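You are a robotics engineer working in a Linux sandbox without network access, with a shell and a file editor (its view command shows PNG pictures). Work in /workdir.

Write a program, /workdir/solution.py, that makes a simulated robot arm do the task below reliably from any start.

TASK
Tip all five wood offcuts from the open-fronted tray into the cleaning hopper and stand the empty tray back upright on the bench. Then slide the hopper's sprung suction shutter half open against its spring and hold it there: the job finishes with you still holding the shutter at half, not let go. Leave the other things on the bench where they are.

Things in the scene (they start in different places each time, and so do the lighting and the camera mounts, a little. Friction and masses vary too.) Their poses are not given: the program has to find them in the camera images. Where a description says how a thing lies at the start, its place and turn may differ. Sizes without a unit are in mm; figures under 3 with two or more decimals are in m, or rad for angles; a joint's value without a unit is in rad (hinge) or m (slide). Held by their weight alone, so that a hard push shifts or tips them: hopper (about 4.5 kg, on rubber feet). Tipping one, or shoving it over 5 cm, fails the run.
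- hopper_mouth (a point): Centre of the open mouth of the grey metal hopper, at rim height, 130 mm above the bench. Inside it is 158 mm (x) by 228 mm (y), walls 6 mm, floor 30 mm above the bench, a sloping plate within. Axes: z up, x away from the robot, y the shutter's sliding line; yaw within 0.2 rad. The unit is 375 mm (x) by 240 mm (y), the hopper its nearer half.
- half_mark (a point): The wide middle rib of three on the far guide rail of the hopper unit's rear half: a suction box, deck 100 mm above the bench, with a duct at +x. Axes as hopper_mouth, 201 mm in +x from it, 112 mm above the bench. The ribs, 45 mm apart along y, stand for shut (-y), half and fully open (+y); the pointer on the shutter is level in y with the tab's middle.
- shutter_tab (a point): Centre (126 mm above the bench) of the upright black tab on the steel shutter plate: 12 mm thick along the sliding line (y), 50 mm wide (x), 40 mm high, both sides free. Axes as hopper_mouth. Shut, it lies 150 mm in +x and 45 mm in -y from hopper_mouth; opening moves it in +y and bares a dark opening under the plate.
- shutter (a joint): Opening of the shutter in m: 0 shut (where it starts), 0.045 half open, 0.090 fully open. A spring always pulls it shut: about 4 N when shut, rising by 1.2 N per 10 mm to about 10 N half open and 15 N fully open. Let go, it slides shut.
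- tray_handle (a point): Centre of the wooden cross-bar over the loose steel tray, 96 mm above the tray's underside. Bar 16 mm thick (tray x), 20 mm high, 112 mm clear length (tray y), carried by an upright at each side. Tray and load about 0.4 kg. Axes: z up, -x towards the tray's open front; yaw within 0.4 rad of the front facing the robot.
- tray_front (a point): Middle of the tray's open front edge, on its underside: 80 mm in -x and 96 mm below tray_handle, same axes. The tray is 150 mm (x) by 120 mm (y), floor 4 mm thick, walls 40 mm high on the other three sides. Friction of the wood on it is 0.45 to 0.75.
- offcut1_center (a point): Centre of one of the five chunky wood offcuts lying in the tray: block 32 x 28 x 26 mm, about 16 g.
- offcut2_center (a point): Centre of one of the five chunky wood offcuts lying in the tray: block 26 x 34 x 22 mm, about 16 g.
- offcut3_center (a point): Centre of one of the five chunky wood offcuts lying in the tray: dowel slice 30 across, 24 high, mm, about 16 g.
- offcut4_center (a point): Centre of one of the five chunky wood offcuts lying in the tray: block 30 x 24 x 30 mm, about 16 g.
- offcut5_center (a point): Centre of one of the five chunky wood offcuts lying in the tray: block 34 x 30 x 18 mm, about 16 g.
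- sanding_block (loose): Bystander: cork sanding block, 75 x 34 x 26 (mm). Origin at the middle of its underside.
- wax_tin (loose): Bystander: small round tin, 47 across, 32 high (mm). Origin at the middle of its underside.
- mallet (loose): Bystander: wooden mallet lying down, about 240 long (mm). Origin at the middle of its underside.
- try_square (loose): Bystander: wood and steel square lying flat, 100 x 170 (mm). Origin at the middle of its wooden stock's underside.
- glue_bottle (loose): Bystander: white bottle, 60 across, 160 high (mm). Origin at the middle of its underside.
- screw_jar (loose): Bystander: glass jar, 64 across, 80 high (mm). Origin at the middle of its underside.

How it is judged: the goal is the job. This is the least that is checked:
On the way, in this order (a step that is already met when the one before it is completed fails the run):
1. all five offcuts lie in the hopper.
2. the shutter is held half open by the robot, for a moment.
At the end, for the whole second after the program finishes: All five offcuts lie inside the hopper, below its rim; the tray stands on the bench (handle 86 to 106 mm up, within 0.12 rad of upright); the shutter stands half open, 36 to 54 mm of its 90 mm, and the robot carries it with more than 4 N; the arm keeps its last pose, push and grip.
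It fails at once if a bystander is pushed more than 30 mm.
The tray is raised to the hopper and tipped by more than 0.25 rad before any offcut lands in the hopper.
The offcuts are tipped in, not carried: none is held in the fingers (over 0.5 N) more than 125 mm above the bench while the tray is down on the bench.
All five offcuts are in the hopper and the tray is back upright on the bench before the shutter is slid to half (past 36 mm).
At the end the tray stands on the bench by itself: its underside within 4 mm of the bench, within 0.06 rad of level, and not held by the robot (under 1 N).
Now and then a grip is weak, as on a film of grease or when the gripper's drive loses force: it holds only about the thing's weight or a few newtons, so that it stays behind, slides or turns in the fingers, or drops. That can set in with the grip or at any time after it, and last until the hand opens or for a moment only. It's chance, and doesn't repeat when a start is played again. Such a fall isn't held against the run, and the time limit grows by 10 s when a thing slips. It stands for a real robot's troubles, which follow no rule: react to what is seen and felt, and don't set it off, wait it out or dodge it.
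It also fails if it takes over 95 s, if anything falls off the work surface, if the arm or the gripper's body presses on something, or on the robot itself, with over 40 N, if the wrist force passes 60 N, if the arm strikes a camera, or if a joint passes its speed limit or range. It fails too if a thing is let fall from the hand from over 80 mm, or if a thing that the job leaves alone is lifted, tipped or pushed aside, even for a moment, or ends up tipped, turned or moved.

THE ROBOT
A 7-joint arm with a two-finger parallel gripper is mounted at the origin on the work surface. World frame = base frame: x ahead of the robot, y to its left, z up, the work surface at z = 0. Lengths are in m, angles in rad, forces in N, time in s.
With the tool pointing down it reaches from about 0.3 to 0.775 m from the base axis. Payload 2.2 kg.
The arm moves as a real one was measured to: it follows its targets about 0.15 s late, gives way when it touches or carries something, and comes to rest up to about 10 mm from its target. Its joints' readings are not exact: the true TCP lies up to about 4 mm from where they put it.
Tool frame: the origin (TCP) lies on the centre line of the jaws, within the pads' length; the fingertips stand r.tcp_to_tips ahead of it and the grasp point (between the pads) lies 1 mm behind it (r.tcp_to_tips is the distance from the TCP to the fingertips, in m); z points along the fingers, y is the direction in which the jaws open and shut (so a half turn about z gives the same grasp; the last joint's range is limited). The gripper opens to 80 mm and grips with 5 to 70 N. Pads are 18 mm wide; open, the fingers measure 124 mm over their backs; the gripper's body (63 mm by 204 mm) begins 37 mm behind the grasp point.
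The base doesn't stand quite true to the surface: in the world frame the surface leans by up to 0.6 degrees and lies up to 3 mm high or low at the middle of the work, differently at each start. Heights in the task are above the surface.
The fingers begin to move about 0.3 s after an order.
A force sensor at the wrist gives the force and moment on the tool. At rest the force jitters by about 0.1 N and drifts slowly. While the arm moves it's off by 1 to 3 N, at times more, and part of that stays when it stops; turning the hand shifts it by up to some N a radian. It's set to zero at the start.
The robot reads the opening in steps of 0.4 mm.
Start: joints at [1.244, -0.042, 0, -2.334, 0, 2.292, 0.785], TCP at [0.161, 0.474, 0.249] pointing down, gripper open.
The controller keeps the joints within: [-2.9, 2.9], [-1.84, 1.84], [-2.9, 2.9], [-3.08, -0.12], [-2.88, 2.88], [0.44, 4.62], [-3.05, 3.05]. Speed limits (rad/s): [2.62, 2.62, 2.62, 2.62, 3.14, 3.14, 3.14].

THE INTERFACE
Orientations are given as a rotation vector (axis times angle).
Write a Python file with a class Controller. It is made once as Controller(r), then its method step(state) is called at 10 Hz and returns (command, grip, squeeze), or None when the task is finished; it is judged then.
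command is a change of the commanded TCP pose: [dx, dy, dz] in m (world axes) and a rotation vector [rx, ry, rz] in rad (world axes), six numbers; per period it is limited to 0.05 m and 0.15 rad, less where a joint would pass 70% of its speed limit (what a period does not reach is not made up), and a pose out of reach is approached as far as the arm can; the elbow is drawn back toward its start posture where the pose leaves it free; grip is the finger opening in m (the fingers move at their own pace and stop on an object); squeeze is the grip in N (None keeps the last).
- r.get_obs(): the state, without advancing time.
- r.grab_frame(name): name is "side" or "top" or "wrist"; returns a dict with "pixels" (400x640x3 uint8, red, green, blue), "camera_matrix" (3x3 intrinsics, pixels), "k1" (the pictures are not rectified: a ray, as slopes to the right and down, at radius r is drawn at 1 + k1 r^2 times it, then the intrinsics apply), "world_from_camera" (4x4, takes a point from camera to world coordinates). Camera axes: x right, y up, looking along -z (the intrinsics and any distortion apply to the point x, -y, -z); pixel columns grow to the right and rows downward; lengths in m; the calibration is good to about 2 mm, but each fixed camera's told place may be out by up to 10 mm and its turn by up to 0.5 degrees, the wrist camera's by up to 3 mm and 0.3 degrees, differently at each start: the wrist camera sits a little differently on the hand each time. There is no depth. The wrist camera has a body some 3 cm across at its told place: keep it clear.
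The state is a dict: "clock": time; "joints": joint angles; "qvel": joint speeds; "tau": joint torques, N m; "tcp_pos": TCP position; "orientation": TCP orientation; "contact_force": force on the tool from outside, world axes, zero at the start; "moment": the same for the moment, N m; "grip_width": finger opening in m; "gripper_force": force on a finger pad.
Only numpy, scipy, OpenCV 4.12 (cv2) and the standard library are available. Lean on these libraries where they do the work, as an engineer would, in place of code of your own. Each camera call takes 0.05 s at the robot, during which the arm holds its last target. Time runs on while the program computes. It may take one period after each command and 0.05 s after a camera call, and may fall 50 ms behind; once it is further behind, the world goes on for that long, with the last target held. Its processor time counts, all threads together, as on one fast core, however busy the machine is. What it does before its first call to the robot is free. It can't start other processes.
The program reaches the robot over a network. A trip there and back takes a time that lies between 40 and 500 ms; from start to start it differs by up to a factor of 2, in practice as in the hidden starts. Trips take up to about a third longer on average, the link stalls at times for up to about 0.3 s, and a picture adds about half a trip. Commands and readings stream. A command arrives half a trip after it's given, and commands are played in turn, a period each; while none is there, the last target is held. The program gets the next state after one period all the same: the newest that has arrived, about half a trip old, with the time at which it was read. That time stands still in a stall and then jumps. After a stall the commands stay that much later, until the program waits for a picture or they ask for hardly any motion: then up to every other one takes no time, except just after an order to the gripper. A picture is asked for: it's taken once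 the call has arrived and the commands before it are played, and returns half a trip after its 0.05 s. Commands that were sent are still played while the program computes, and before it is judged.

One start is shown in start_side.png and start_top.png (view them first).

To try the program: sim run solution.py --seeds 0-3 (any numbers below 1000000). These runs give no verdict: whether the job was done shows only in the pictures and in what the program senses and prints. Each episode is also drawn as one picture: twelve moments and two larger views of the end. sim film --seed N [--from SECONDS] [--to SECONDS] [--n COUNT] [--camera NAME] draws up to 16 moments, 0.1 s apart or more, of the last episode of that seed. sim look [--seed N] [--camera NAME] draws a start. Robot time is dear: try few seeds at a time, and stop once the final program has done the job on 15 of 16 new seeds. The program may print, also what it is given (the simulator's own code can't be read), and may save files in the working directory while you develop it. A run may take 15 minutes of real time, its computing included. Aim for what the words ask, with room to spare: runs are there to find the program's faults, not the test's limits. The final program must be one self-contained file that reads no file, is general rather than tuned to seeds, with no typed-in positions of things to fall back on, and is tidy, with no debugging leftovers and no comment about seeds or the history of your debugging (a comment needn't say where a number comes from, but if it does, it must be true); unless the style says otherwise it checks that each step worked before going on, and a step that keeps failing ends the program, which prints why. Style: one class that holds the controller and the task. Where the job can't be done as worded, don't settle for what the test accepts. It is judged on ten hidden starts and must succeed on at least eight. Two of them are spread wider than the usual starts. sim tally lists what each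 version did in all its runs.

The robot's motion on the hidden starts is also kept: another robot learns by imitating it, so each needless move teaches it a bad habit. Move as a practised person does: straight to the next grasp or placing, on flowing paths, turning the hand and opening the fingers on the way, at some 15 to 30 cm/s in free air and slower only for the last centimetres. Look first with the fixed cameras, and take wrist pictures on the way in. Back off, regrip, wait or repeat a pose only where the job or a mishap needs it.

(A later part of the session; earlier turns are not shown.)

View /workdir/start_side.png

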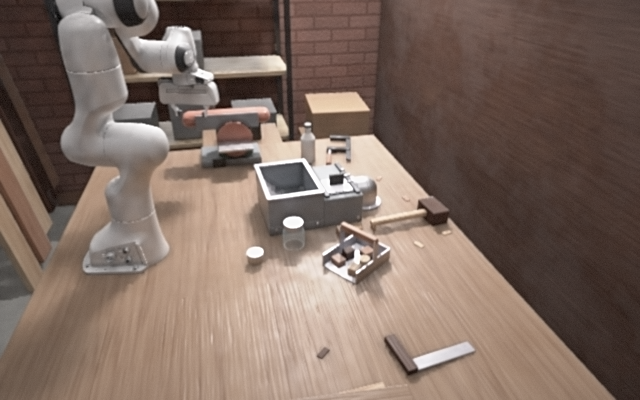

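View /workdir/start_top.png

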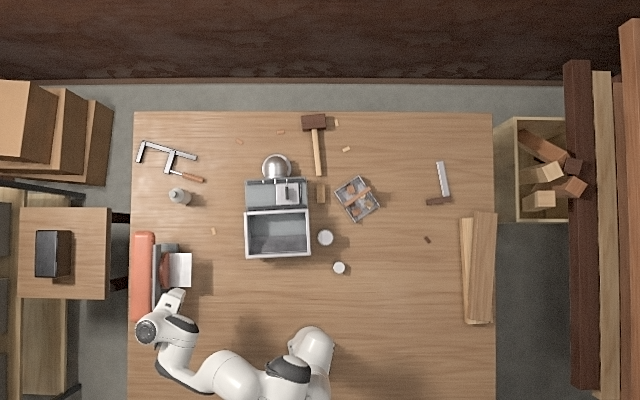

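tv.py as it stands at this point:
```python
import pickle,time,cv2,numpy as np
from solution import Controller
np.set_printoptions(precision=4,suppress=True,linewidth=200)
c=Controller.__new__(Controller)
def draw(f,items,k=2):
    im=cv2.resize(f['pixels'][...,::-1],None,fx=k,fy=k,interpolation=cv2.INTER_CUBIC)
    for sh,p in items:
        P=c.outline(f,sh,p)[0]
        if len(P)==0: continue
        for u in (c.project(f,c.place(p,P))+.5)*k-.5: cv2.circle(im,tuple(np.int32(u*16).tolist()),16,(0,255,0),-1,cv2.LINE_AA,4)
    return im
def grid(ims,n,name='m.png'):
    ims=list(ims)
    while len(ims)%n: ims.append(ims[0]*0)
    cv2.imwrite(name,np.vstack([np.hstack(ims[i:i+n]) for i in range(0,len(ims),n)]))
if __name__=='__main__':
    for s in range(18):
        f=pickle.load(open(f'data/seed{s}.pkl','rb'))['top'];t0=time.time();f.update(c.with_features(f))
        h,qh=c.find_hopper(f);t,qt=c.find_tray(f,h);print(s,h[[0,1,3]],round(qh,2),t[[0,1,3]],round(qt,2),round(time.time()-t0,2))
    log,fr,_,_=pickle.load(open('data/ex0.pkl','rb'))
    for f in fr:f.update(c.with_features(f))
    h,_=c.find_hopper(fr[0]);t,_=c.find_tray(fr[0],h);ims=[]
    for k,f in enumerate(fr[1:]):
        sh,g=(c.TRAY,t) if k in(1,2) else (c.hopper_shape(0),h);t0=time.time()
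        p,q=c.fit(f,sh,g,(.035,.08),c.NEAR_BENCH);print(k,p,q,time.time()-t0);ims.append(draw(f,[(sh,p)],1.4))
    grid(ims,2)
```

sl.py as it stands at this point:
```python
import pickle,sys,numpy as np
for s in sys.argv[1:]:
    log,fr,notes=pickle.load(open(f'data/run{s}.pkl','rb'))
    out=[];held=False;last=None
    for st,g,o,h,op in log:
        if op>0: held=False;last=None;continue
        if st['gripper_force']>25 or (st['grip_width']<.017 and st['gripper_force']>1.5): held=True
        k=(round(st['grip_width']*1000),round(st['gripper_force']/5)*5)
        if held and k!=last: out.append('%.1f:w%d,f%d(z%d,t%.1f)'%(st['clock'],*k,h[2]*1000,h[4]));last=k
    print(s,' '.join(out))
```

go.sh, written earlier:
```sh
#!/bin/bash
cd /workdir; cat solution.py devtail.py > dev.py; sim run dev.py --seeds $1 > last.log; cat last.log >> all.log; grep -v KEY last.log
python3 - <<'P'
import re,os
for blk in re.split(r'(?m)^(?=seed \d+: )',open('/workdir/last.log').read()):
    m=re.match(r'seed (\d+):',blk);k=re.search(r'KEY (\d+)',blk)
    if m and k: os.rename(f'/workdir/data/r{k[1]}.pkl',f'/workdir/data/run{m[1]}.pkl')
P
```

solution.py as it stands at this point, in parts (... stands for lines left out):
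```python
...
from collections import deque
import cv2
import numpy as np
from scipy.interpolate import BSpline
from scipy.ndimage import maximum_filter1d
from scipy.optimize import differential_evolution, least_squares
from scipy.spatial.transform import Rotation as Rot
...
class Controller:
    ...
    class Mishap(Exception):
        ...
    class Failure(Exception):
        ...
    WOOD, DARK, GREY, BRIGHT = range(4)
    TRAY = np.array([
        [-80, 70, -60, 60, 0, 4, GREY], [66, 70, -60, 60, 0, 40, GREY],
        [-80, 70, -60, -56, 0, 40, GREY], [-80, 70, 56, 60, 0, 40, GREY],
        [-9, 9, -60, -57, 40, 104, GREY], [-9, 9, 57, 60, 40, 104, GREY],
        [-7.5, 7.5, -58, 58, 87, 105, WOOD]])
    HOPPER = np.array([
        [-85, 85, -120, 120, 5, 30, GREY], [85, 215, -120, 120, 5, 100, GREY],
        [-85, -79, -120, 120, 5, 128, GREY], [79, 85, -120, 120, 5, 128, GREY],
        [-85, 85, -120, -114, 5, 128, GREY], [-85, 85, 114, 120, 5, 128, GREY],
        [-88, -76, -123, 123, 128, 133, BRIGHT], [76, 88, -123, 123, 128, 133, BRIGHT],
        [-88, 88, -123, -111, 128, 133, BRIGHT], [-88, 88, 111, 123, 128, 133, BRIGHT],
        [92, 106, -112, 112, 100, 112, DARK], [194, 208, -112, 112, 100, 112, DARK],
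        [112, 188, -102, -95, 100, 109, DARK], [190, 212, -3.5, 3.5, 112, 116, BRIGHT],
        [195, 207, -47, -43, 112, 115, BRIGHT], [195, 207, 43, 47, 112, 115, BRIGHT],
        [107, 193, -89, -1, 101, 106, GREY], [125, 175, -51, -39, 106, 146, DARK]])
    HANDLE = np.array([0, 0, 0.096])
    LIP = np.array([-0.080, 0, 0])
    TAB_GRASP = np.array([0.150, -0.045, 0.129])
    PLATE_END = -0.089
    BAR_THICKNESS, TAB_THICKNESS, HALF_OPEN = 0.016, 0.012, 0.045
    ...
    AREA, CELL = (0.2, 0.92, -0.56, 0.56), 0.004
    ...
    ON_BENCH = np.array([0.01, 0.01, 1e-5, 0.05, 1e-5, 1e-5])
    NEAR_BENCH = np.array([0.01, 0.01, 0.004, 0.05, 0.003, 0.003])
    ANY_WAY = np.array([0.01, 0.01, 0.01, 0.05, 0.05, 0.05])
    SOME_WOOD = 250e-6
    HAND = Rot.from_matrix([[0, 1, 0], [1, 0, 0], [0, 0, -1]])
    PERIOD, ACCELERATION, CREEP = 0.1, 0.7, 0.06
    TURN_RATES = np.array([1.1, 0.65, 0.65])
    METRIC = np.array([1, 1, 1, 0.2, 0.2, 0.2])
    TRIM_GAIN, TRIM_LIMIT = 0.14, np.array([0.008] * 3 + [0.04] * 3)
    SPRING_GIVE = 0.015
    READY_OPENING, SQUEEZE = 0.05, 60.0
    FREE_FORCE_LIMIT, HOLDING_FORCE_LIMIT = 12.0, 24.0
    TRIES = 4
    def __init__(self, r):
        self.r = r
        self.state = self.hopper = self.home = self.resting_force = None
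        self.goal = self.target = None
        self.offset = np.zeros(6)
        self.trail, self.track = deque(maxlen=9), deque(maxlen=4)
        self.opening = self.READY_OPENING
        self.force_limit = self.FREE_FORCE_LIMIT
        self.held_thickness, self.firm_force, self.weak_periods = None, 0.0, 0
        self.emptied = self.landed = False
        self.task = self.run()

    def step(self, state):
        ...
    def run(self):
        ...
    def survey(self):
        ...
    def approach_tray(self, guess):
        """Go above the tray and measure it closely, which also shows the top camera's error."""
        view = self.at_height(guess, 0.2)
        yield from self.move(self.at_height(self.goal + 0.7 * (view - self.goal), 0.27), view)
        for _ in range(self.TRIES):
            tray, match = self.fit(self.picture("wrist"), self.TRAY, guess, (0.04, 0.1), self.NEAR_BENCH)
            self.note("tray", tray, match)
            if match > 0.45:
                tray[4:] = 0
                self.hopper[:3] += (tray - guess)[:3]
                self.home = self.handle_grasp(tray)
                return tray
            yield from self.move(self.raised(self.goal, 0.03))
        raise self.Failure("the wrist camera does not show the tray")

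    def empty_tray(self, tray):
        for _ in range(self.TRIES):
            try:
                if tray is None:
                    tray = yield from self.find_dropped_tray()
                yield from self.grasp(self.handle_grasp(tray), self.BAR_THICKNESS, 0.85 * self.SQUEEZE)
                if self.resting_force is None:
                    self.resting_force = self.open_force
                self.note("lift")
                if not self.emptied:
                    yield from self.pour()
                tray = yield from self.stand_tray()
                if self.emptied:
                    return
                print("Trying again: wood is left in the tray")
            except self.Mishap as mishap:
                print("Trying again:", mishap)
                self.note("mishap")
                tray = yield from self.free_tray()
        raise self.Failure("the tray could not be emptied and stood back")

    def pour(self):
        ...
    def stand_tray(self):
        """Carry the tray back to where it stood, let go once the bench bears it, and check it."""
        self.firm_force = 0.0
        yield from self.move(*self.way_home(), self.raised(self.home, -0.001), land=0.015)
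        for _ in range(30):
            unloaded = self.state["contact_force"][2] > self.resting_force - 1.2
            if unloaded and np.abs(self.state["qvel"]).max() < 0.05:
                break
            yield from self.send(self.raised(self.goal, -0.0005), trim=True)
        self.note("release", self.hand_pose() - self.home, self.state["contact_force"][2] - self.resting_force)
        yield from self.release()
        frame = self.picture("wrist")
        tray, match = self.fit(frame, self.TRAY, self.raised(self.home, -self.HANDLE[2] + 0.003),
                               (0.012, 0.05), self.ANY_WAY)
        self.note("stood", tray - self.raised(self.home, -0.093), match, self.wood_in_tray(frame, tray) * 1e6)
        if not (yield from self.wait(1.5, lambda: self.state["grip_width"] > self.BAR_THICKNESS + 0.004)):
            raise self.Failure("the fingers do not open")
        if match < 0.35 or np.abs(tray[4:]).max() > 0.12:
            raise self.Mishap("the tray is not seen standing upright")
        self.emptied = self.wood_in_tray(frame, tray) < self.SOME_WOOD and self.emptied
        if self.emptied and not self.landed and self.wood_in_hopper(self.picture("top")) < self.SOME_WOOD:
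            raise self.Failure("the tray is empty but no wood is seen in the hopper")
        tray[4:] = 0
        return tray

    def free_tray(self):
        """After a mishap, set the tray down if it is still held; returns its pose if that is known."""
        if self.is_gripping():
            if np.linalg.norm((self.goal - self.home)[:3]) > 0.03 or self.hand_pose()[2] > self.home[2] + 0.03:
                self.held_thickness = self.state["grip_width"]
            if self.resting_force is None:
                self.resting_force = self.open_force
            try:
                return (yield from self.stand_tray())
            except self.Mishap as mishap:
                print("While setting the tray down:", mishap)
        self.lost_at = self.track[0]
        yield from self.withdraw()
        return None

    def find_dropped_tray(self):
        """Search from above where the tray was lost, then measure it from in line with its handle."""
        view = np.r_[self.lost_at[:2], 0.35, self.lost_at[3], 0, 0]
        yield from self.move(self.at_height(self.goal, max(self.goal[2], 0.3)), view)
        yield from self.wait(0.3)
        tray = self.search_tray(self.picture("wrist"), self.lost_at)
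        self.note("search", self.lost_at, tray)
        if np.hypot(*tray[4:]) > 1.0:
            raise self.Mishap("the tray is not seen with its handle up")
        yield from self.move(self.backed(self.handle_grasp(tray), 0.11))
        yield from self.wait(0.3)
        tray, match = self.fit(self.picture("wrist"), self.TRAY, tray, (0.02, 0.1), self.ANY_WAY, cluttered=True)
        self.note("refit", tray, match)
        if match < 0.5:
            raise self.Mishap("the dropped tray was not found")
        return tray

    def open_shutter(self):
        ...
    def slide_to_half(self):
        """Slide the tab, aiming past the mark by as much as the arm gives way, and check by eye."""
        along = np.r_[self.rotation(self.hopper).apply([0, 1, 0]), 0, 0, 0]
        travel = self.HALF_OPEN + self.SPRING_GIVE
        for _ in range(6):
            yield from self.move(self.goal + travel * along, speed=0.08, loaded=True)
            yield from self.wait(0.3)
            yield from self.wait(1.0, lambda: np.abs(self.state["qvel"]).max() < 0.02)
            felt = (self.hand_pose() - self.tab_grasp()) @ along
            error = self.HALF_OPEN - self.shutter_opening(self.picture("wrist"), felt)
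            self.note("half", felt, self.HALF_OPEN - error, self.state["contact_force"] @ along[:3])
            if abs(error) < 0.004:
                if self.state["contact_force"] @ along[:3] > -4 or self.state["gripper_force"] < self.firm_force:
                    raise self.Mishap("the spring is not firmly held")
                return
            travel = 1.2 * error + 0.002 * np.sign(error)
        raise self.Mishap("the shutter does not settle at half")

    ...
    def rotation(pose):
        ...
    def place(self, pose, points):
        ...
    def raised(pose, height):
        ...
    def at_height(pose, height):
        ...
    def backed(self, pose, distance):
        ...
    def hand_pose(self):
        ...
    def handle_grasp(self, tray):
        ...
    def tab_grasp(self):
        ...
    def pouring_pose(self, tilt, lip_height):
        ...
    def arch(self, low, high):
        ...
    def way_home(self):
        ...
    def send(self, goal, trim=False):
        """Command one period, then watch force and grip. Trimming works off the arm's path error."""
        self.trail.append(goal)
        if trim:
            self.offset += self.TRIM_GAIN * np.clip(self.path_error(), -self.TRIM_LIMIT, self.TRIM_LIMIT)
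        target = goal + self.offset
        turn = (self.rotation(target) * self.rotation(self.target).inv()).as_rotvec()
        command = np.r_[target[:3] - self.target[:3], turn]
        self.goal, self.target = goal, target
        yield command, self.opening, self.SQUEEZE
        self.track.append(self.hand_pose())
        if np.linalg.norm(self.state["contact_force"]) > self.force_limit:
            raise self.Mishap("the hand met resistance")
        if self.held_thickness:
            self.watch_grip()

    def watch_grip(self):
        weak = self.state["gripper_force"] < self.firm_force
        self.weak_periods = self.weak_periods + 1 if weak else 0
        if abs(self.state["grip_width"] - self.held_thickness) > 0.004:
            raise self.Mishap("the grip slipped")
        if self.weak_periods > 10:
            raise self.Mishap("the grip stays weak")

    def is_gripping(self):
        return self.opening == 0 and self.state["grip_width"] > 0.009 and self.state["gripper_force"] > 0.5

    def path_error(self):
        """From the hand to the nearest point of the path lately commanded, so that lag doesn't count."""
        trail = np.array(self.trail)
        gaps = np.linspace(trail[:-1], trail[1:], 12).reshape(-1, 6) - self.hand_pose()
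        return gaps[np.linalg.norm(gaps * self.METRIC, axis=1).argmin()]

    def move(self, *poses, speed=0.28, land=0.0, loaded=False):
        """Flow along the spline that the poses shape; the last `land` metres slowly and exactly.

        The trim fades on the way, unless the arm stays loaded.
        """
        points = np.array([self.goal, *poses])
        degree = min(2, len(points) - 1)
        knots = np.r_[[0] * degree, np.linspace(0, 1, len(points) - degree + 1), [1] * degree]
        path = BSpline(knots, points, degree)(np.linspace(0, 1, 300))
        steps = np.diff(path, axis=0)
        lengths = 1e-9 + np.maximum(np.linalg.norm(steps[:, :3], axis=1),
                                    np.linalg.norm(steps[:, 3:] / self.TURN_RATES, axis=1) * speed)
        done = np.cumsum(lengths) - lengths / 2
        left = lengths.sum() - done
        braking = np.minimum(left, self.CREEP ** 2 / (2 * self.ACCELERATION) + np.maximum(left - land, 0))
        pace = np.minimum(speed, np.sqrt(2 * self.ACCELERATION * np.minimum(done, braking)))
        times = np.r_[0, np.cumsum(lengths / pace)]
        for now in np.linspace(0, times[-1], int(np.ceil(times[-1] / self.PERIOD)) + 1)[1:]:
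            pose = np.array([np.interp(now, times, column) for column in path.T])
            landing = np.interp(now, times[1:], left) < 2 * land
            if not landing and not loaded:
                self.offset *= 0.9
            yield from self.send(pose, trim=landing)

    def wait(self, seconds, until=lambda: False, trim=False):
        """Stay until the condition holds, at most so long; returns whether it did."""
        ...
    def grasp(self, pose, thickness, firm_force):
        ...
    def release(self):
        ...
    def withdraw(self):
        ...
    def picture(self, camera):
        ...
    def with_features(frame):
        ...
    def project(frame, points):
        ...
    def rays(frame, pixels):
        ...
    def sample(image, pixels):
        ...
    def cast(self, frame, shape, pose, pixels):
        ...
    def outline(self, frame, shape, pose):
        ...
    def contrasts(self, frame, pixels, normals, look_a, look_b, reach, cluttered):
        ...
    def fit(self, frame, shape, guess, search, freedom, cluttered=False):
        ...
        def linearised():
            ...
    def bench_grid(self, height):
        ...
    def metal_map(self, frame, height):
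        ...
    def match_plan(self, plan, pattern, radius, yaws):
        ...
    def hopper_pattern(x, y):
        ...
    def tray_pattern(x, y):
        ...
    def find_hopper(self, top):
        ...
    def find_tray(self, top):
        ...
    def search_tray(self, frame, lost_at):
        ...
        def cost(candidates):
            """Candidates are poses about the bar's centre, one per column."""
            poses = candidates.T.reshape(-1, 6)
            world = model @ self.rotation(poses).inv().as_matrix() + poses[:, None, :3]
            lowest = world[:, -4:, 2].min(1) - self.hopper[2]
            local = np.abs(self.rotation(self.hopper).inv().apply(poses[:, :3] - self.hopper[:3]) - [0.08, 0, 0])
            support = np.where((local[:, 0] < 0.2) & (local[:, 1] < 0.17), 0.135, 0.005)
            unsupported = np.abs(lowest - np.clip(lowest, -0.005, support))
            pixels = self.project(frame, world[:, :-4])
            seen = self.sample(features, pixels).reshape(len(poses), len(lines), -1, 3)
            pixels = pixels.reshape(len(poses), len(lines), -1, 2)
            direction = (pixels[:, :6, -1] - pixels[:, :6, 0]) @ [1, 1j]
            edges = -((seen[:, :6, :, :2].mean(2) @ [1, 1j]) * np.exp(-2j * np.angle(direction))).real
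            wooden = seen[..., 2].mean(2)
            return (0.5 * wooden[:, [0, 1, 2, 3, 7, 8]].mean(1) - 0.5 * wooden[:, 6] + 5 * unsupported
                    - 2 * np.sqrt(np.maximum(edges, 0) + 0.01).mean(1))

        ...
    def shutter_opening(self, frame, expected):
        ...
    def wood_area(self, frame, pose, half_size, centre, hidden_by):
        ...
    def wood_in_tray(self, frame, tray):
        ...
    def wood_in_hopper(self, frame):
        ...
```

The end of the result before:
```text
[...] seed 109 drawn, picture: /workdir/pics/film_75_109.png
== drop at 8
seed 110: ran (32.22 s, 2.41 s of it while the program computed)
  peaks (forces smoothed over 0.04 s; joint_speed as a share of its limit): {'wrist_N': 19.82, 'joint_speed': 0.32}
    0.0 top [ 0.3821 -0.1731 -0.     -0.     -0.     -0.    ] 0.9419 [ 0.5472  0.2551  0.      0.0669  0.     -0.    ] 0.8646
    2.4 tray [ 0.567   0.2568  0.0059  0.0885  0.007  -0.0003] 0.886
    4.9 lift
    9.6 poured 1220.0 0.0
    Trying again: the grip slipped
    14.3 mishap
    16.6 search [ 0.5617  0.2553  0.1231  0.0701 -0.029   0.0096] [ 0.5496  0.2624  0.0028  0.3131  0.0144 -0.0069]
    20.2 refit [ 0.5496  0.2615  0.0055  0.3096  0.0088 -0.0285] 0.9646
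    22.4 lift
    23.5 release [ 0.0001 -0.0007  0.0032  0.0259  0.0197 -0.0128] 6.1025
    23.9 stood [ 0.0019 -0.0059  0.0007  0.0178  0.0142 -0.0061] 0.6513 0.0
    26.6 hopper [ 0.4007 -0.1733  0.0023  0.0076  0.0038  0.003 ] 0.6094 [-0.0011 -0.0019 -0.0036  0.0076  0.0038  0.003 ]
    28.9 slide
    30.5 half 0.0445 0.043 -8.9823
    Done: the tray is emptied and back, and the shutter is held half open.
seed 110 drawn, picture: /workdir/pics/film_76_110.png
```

```bash
cd /workdir; python3 - <<'E'
import pickle,numpy as np
np.set_printoptions(precision=3,suppress=True,linewidth=200)
for s,a,b in ((102,22.3,25),(104,23.3,25)):
  for st,g,o,h,op in pickle.load(open(f'data/run{s}.pkl','rb'))[0]:
    if a<st['clock']<b: print(round(st['clock'],2),g[2].round(3),h[2].round(3),o[2].round(3),st['contact_force'].round(1),np.abs(st['qvel']).max().round(3))
  print()
print([round(np.abs(l[0]['qvel']).max(),3) for l in pickle.load(open(f'data/run20.pkl','rb'))[0][-15:]])
from tv import *
ims=[]
for s,ks in ((103,(2,3,4)),(104,(2,3,4)),(107,(2,3,4)),(102,(2,3,4)),(108,(2,3,4))):
    fr=pickle.load(open(f'data/run{s}.pkl','rb'))[1]
    ims+=[fr[k]['pixels'][...,::-1] for k in ks]
grid(ims,3)
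E
```

View /workdir/m.png

```text
22.35 0.115 0.224 0.0 [-0.2 -2.6 -3. ] 0.762
22.48 0.104 0.185 0.0 [-1.4 -0.9 -1.7] 0.668
22.57 0.098 0.156 0.0 [ 1.2 -0.4 -4.5] 0.588
22.68 0.092 0.131 0.0 [-1.4  1.5 -4.8] 0.47
22.77 0.087 0.111 0.001 [ 1.  -0.6 -4.5] 0.365
22.88 0.087 0.1 0.001 [-0.  -0.8 -4.2] 0.259
22.98 0.086 0.095 0.001 [-1.3  1.  -0.3] 0.223
23.07 0.086 0.095 0.001 [-0.9  0.5  0.2] 0.22
23.18 0.085 0.094 0.0 [-1.1  0.6  2.3] 0.187
23.24 0.085 0.093 0.0 [-1.8  1.2  3.9] 0.166
23.38 0.084 0.093 0.0 [-1.9  1.   5.9] 0.128
23.48 0.084 0.093 0.0 [-2.1  0.7  7.2] 0.111
23.57 0.083 0.093 -0.001 [-2.3  0.8  8.5] 0.102
23.68 0.083 0.093 -0.002 [-3.   1.4  9.5] 0.089
23.77 0.082 0.093 -0.003 [-3.8  1.8 11.1] 0.08
23.88 0.082 0.093 -0.004 [-3.2  1.9 13.1] 0.073
23.97 0.081 0.093 -0.005 [-4.4  2.5 13.5] 0.077
24.06 0.081 0.093 -0.006 [-3.2  2.2 13.3] 0.094
24.18 0.08 0.092 -0.007 [-3.7  3.1 15. ] 0.094
24.27 0.08 0.092 -0.008 [-2.9  2.1 13. ] 0.087
24.37 0.079 0.092 -0.009 [-3.5  3.1 14.7] 0.083
24.48 0.079 0.091 -0.01 [-2.7  3.5 15.6] 0.079
24.57 0.078 0.091 -0.011 [-3.3  3.8 19.3] 0.079
24.67 0.078 0.091 -0.013 [-4.5  4.5 22.5] 0.066
24.77 0.08 0.091 -0.014 [-4.4  4.6 24.6] 0.06
24.87 0.083 0.091 -0.012 [-4.4  4.9 25.9] 0.061
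24.98 0.092 0.091 -0.011 [-4.9  5.3 27.2] 0.056

23.32 0.279 0.284 -0.0 [ 0.3 -1.7 -2.1] 1.477
23.42 0.269 0.283 -0.0 [-1.4 -0.1 -2.1] 1.464
23.52 0.247 0.282 -0.0 [ 1.1 -0.2 -2.3] 1.456
23.62 0.22 0.28 -0.0 [ 0.2  2.  -2.3] 1.454
23.72 0.192 0.273 -0.0 [ 1.2 -2.5 -0.1] 1.406
23.82 0.164 0.258 -0.0 [ 0.1 -1.   0.2] 1.147
23.92 0.139 0.232 -0.0 [ 0.4 -0.4  0.3] 0.656
24.02 0.121 0.201 0.0 [ 0.1 -0.8 -3.1] 0.611
24.11 0.11 0.173 0.0 [ 1.9 -1.  -4.7] 0.553
24.22 0.104 0.143 0.0 [ 1.   1.8 -4.2] 0.47
24.32 0.098 0.124 0.0 [-6.1  4.5 22. ] 0.491
24.42 0.093 0.124 0.0 [-3.6  2.1 13.5] 0.156
24.52 0.093 0.124 0.0 [-4.2  2.9 20.4] 0.152
24.62 0.092 0.123 0.0 [-4.7  2.4 21.8] 0.142
24.72 0.093 0.123 0.0 [-5.7  3.9 25.9] 0.121
24.82 0.097 0.122 0.0 [-5.4  3.9 26.4] 0.104
24.92 0.108 0.122 0.0 [-4.9  4.8 26.5] 0.08

[np.float64(0.103), np.float64(0.134), np.float64(0.144), np.float64(0.143), np.float64(0.135), np.float64(0.133), np.float64(0.094), np.float64(0.039), np.float64(0.004), np.float64(0.012), np.float64(0.003), np.float64(0.002), np.float64(0.01), np.float64(0.01), np.float64(0.01)]
```

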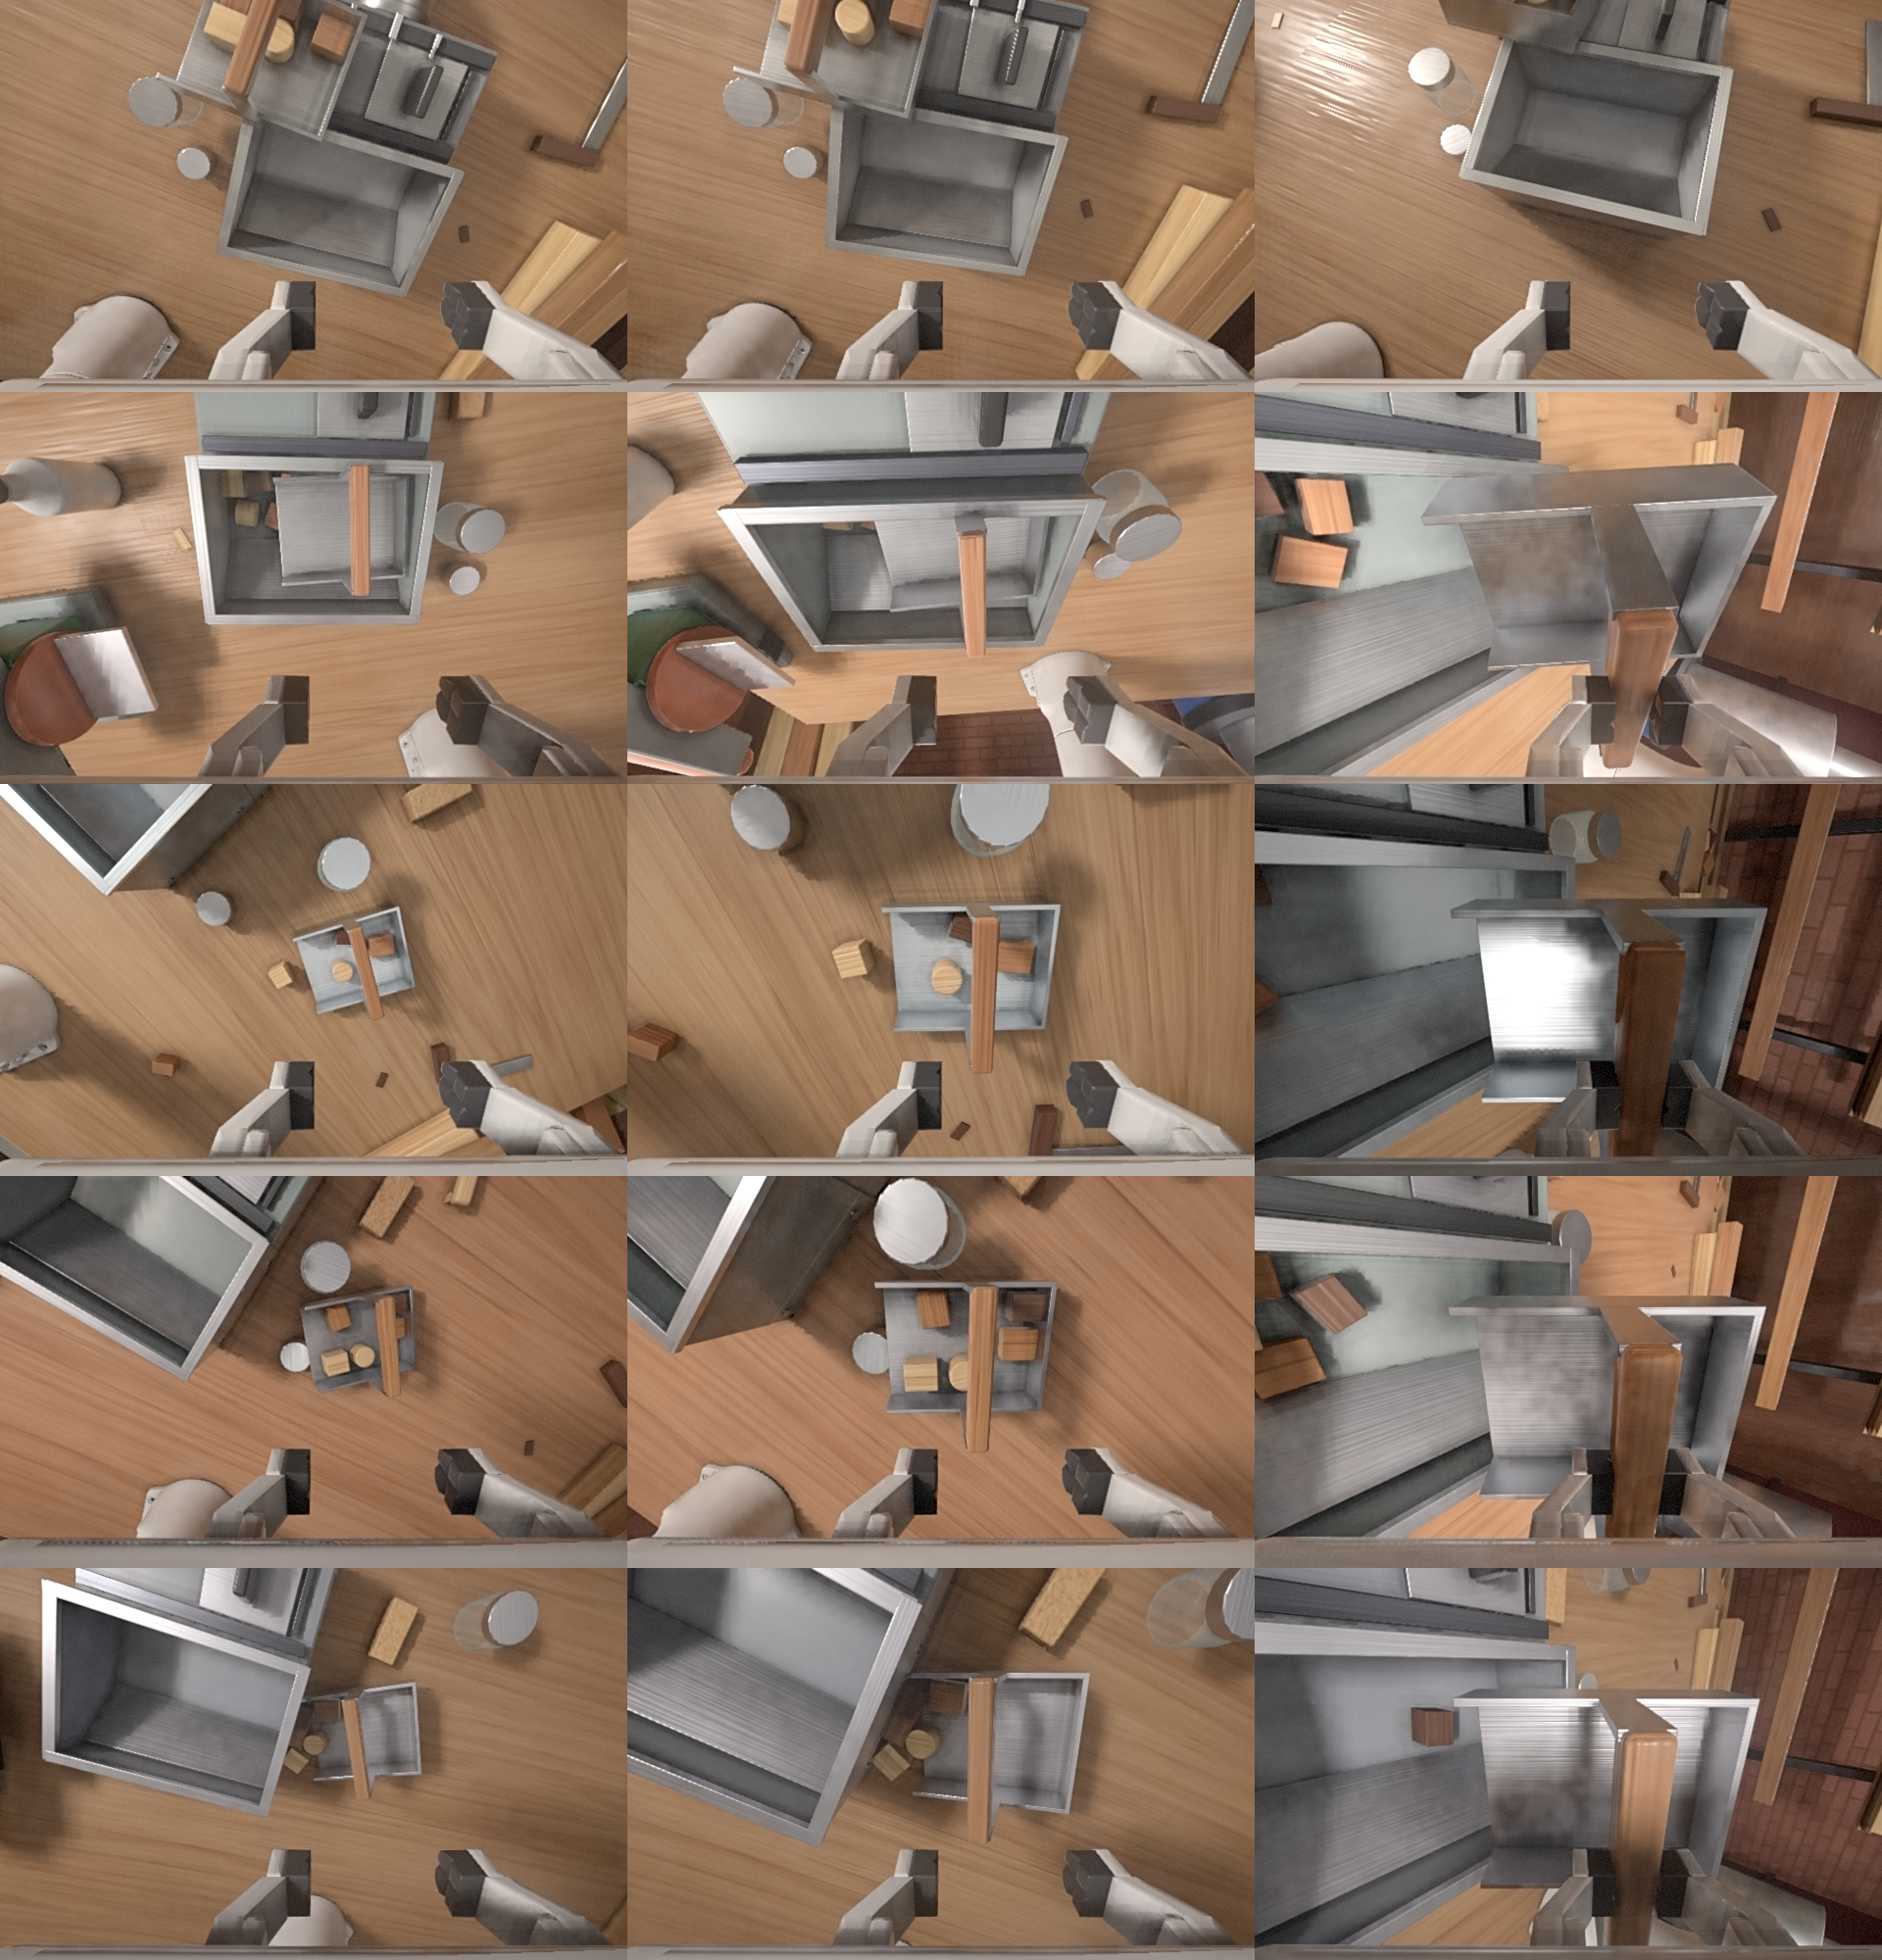

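```bash
cd /workdir; python3 - <<'E'
s=open('solution.py').read()
def R(a,b):
    global s
    assert a in s,a
    s=s.replace(a,b)
R('''        yield from self.move(*self.way_home(), self.raised(self.home, -0.001), land=0.015)
        for _ in range(30):
            unloaded = self.state["contact_force"][2] > self.resting_force - 1.2
            if unloaded and np.abs(self.state["qvel"]).max() < 0.05:
                break
            yield from self.send(self.raised(self.goal, -0.0005), trim=True)
''','''
        def set_down():
            push = self.state["contact_force"][2] - self.resting_force
            low = self.hand_pose()[2] < self.home[2] + 0.04
            return low and push > (-1.2 if self.is_still() else 3.0)

        yield from self.move(*self.way_home(), self.raised(self.home, -0.001), land=0.015, until=set_down)
        for _ in range(30):
            if set_down():
                break
            yield from self.send(self.raised(self.goal, -0.0005), trim=True)
''')
R("land=0.0, loaded=False)","land=0.0, loaded=False, until=lambda: False)")
R('''            yield from self.send(pose, trim=landing)
''','''            yield from self.send(pose, trim=landing)
            if until():
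                return
''')
R('lambda: np.abs(self.state["qvel"]).max() < 0.02','self.is_still')
R('''        yield command, self.opening, self.SQUEEZE
        self.track.append(self.hand_pose())
''','''        clock = self.state["clock"]
        yield command, self.opening, self.SQUEEZE
        if self.state["clock"] > clock:
            self.track.append(self.hand_pose())
''')
R('''    def is_gripping(self):''','''    def is_still(self):
        return np.linalg.norm((self.track[-1] - self.track[-2])[:3]) < 0.0012

    def is_gripping(self):''')
R('''        self.lost_at = self.track[0]
''','''        if self.opening == 0 or self.goal[2] < self.home[2] + 0.04:
            self.lost_at = self.track[0]
''')
R("self.home = self.resting_force = None","self.home = self.lost_at = None\n        self.open_force = self.resting_force = None")
R("                self.home = self.handle_grasp(tray)","                self.home = self.lost_at = self.handle_grasp(tray)")
R("self.lost_at[:2], 0.35,","self.lost_at[:2], 0.38,")
R("+ 5 * unsupported\n","+ 5 * unsupported\n                    + 0.2 * poses[:, 5] ** 2 + 0.1 * poses[:, 4] ** 2")
R("** 2                    - 2","** 2 - 2")
R("                if not self.emptied:\n","                if not self.emptied and abs(tray[5]) < 0.15:\n")
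open('solution.py','w').write(s)
s=open('devtail.py').read().replace("DROP*10<6","DROP*10<2");open('devtail.py','w').write(s)
E
./go.sh 21-36 | grep -v -e drawn -e printed -e ' top ' -e ' lift' -e ' slide'| sed 's/peaks.*{/{/'; python3 sl.py $(seq 21 36)
```

```text
seed 21: ran (24.35 s, 0.45 s of it while the program computed)
  {'wrist_N': 11.16, 'joint_speed': 0.42}
    4.0 tray [ 0.5856 -0.3169  0.0062 -0.6997 -0.0041 -0.0003] 0.686
    11.0 poured 2560.0 0.0
    16.0 release [-0.0004  0.0013  0.0006 -0.0027  0.0011  0.0117] 0.1777
    16.4 stood [ 0.0022  0.002   0.0019 -0.0015  0.0016 -0.0323] 0.6782 0.0
    19.4 hopper [ 0.4612  0.2879  0.0041 -0.1572 -0.0072 -0.0053] 0.5563 [ 0.0051 -0.0027 -0.0021  0.008  -0.0072 -0.0053]
    22.8 half 0.0486 0.0471 -10.5847
    Done: the tray is emptied and back, and the shutter is held half open.
seed 22: ran (22.71 s, 0.33 s of it while the program computed)
  {'wrist_N': 13.53, 'joint_speed': 0.35}
    2.4 tray [ 0.5569  0.2572  0.0003  0.5743 -0.0048 -0.0012] 0.8418
    9.3 poured 2056.0 0.0
    14.3 release [-0.0015  0.0003  0.0029 -0.0041  0.0014  0.0028] 2.483
    14.7 stood [ 0.0019 -0.0034  0.0007  0.0059 -0.0016 -0.0218] 0.6776 0.0
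    17.6 hopper [ 0.4186 -0.2034  0.0008  0.068  -0.0041  0.0002] 0.5986 [ 0.0015 -0.0038  0.0005  0.0118 -0.0041  0.0002]
    21.1 half 0.0434 0.0414 -8.2952
    Done: the tray is emptied and back, and the shutter is held half open.
seed 23: ran (23.1 s, 0.36 s of it while the program computed)
  {'wrist_N': 10.22, 'joint_speed': 0.5}
    3.6 tray [ 0.4969 -0.2454  0.0083  0.0674 -0.0002 -0.0004] 0.8466
    10.2 poured 1992.0 0.0
    15.0 release [-0.0003  0.0011  0.0014  0.0112  0.0034  0.0017] -0.2136
    15.4 stood [ 0.0019 -0.0011  0.002   0.0029  0.0025 -0.039 ] 0.6144 0.0
    18.2 hopper [ 0.4794  0.1543  0.0082 -0.1487 -0.0131 -0.0034] 0.5536 [-0.0047 -0.0003 -0.0001  0.0096 -0.0131 -0.0034]
    21.6 half 0.0471 0.0446 -11.7022
    Done: the tray is emptied and back, and the shutter is held half open.
seed 24: ran (23.87 s, 0.24 s of it while the program computed)
  {'wrist_N': 12.74, 'joint_speed': 0.4}
    2.5 tray [ 0.6157  0.2569  0.0059 -0.0471  0.0004 -0.0001] 0.8208
    9.9 poured 1556.0 0.0
    15.2 release [-0.0031 -0.0015  0.0068 -0.0062 -0.0103 -0.0006] 5.198
    15.6 stood [-0.0009 -0.0069  0.0003  0.0104  0.0085  0.0042] 0.6184 0.0
    18.9 hopper [ 0.384  -0.3342 -0.0012  0.0116 -0.0001  0.0095] 0.6 [ 0.0029 -0.0021 -0.0071  0.0029 -0.0001  0.0095]
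    22.3 half 0.042 0.0425 -8.5075
    Done: the tray is emptied and back, and the shutter is held half open.
seed 25: ran (2.34 s, 0.53 s of it while the program computed)
  {'wrist_N': 0.05, 'joint_speed': 0.0}
seed 26: ran (21.12 s, 0.23 s of it while the program computed)
  {'wrist_N': 12.43, 'joint_speed': 0.54}
    3.3 tray [ 0.5425 -0.1534  0.0016 -0.2396 -0.0009 -0.0006] 0.7882
    9.4 poured 2992.0 0.0
    13.4 release [-0.0009  0.0009  0.0078  0.0053  0.0015 -0.0011] 5.7633
    13.8 stood [ 0.0009 -0.0007  0.0008  0.0063  0.0022 -0.0056] 0.7843 0.0
    16.3 hopper [ 0.432   0.2824 -0.0008  0.0791  0.0047  0.0077] 0.5761 [-0.0024  0.0083 -0.0024  0.0014  0.0047  0.0077]
    19.6 half 0.0475 0.0465 -9.958
    Done: the tray is emptied and back, and the shutter is held half open.
seed 27: ran (23.43 s, 0.65 s of it while the program computed)
  {'wrist_N': 13.46, 'joint_speed': 0.31}
    2.5 tray [0.4456 0.2551 0.007  0.0838 0.0041 0.    ] 0.9458
    9.2 poured 1512.0 0.0
    14.0 release [-0.0024 -0.0018  0.0042  0.0132 -0.0145  0.0054] 8.4871
    14.4 stood [ 0.0037 -0.0004 -0.0012  0.0163  0.0109  0.0112] 0.8182 0.0
    17.3 hopper [ 0.498  -0.2003  0.0027 -0.0614 -0.0002  0.0038] 0.551 [-0.0027 -0.0073 -0.0043  0.0085 -0.0002  0.0038]
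    21.1 half 0.0441 0.0406 -9.691
    21.9 half 0.0498 0.0463 -10.5967
    Done: the tray is emptied and back, and the shutter is held half open.
seed 28: ran (24.09 s, 0.21 s of it while the program computed)
  {'wrist_N': 12.5, 'joint_speed': 0.5}
    3.8 tray [ 0.5812 -0.2829  0.0011  0.6744  0.0003  0.    ] 0.55
    10.8 poured 2980.0 0.0
    15.7 release [-0.0021  0.0012  0.002  -0.0003  0.0024  0.0044] -0.0006
    16.1 stood [-0.0029  0.0036  0.0051 -0.0002  0.0056 -0.0147] 0.6645 0.0
    19.2 hopper [ 0.3849  0.2177  0.0028 -0.18   -0.0002  0.0019] 0.5515 [ 0.0094  0.0023  0.0017 -0.002  -0.0002  0.0019]
    22.6 half 0.0465 0.046 -10.1286
    Done: the tray is emptied and back, and the shutter is held half open.
seed 29: ran (23.98 s, 0.4 s of it while the program computed)
  {'wrist_N': 11.8, 'joint_speed': 0.52}
    4.0 tray [ 0.5272 -0.367   0.0089  0.1778 -0.0018 -0.0003] 0.8081
    10.7 poured 3028.0 0.0
    15.7 release [-0.0002  0.0015  0.0006 -0.0051  0.0115  0.0121] 2.0425
    16.1 stood [ 0.0014  0.0019  0.0015  0.0198 -0.0025 -0.0186] 0.6887 0.0
    19.0 hopper [ 0.3534  0.2623  0.0034 -0.0906 -0.0116 -0.0043] 0.5571 [ 0.0026  0.0029 -0.0055 -0.0021 -0.0116 -0.0043]
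    22.3 half 0.0479 0.0459 -12.0074
    Done: the tray is emptied and back, and the shutter is held half open.
seed 30: ran (21.84 s, 0.18 s of it while the program computed)
  {'wrist_N': 13.21, 'joint_speed': 0.48}
    3.4 tray [ 0.5143 -0.1976  0.0022 -0.4145  0.0003 -0.0004] 0.9021
    9.6 poured 2652.0 0.0
    13.9 release [-0.0006  0.0003  0.0022 -0.0004  0.0051  0.0071] 0.6299
    14.3 stood [ 0.     -0.0044  0.0006 -0.0023  0.0059 -0.0209] 0.6291 0.0
    16.8 hopper [ 0.409   0.2677 -0.0017  0.0399  0.0019 -0.0001] 0.4562 [ 0.0034  0.0041 -0.0039 -0.0033  0.0019 -0.0001]
    20.2 half 0.0479 0.0464 -9.5171
    Done: the tray is emptied and back, and the shutter is held half open.
seed 31: ran (23.77 s, 0.17 s of it while the program computed)
  {'wrist_N': 13.66, 'joint_speed': 0.33}
    2.2 tray [ 0.5445  0.2554  0.006  -0.0267  0.0086 -0.0002] 0.9036
    9.4 poured 2172.0 0.0
    14.6 release [-0.0011 -0.0004  0.0022 -0.0035 -0.0024  0.003 ] 0.3287
    15.0 stood [ 0.0051 -0.0045  0.0003  0.0027 -0.0194 -0.0098] 0.5987 0.0
    18.0 hopper [ 0.4386 -0.2501  0.0011 -0.0088  0.0092  0.0005] 0.6609 [-0.0003 -0.0044 -0.005   0.0067  0.0092  0.0005]
    21.4 half 0.044 0.0405 -9.6362
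    22.2 half 0.0498 0.0463 -10.9452
    Done: the tray is emptied and back, and the shutter is held half open.
seed 32: ran (23.11 s, 0.28 s of it while the program computed)
  {'wrist_N': 13.15, 'joint_speed': 0.34}
    2.7 tray [0.6242 0.1237 0.0044 0.1275 0.     0.0001] 0.686
    9.6 poured 1344.0 0.0
    14.7 release [-0.0007 -0.0002  0.0025  0.0024  0.003   0.0022] 0.6734
    15.2 stood [ 0.0016 -0.0021  0.0025  0.01    0.005  -0.0238] 0.6118 0.0
    17.9 hopper [ 0.3677 -0.2788  0.0043 -0.0734  0.0001  0.    ] 0.5952 [ 0.0007  0.0023 -0.     -0.0006  0.0001  0.    ]
    21.4 half 0.0443 0.0433 -8.8767
    Done: the tray is emptied and back, and the shutter is held half open.
seed 33: ran (23.28 s, 0.21 s of it while the program computed)
  {'wrist_N': 13.64, 'joint_speed': 0.34}
    2.5 tray [ 0.593   0.2306  0.0006 -0.1121 -0.0163 -0.0004] 0.9282
    9.6 poured 2092.0 0.0
    14.9 release [-0.0006 -0.0008  0.0028  0.0033  0.0026 -0.0003] 1.8434
    15.3 stood [-0.0001 -0.0054  0.0009  0.0146 -0.0062 -0.0286] 0.6382 0.0
    18.4 hopper [ 0.398  -0.2597  0.0025 -0.1007 -0.0124 -0.    ] 0.5201 [ 0.0037 -0.0031  0.0019  0.0015 -0.0124 -0.    ]
    21.8 half 0.0437 0.0417 -9.1262
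    Done: the tray is emptied and back, and the shutter is held half open.
seed 34: ran (2.23 s, 0.33 s of it while the program computed)
  {'wrist_N': 0.04, 'joint_speed': 0.0}
seed 35: ran (22.91 s, 0.17 s of it while the program computed)
  {'wrist_N': 11.19, 'joint_speed': 0.53}
    2.3 tray [ 0.5304  0.1849  0.0028  0.0815 -0.0068  0.0003] 0.8588
    9.7 poured 2188.0 0.0
    14.9 release [-0.0025  0.0002  0.003   0.0086 -0.0055  0.0059] -1.0412
    15.3 stood [ 0.0017 -0.0047  0.0007  0.0152 -0.0031 -0.0117] 0.6382 0.0
    18.3 hopper [ 0.3378 -0.3449 -0.0012  0.1834  0.0017  0.0047] 0.5181 [-0.0039  0.0017 -0.004   0.0033  0.0017  0.0047]
    21.4 half 0.0432 0.0412 -9.4684
    Done: the tray is emptied and back, and the shutter is held half open.
seed 36: ran (23.65 s, 0.19 s of it while the program computed)
  {'wrist_N': 10.17, 'joint_speed': 0.55}
    3.9 tray [ 0.5566 -0.3156  0.0033  0.1372 -0.0004 -0.0011] 0.84
    10.9 poured 3604.0 0.0
    15.6 release [-0.0011  0.0008  0.0012  0.0039  0.0034  0.0043] -0.2393
    16.0 stood [ 0.0017 -0.0009  0.002   0.0027 -0.0064 -0.0166] 0.6908 0.0
    18.7 hopper [ 0.4854  0.1816  0.0015 -0.0351 -0.0008  0.0006] 0.6566 [ 0.002  -0.0044 -0.0018 -0.0002 -0.0008  0.0006]
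    22.1 half 0.0456 0.0431 -9.1965
    Done: the tray is emptied and back, and the shutter is held half open.
16 run
21 6.4:w16,f60(z99,t0.0) 6.5:w15,f60(z99,t0.0) 21.5:w12,f60(z135,t-0.0)
22 4.5:w15,f60(z96,t0.0) 19.6:w14,f0(z131,t-0.0) 19.7:w12,f60(z131,t-0.0)
23 5.8:w15,f60(z101,t0.0) 20.3:w12,f60(z137,t0.0)
24 4.6:w15,f60(z101,t-0.0) 20.9:w12,f60(z129,t-0.0)
25 
26 5.4:w15,f60(z96,t0.0) 6.3:w16,f25(z232,t0.0) 6.4:w15,f60(z256,t0.0) 18.2:w14,f0(z130,t-0.0) 18.3:w12,f60(z130,t0.0)
27 4.5:w15,f60(z102,t-0.0) 19.7:w12,f60(z132,t-0.0)
28 5.9:w15,f60(z95,t0.0) 21.2:w12,f5(z134,t-0.0) 21.3:w12,f60(z134,t-0.0)
29 6.0:w15,f60(z102,t0.0) 20.9:w12,f60(z133,t0.0)
30 5.5:w15,f60(z96,t0.0) 18.7:w13,f0(z130,t0.0) 18.9:w12,f60(z130,t0.0)
31 4.4:w16,f5(z100,t-0.0) 4.5:w15,f60(z100,t-0.0) 20.1:w12,f60(z133,t-0.0)
32 4.8:w15,f60(z99,t0.0) 19.9:w14,f0(z134,t-0.0) 20.0:w12,f60(z134,t-0.0)
33 4.7:w15,f60(z96,t-0.0) 20.4:w13,f0(z132,t-0.0) 20.5:w12,f60(z132,t-0.0)
34 
35 4.7:w15,f60(z98,t-0.0) 20.1:w12,f60(z129,t-0.0)
36 6.5:w15,f60(z97,t0.0) 20.8:w12,f60(z132,t0.0)
```

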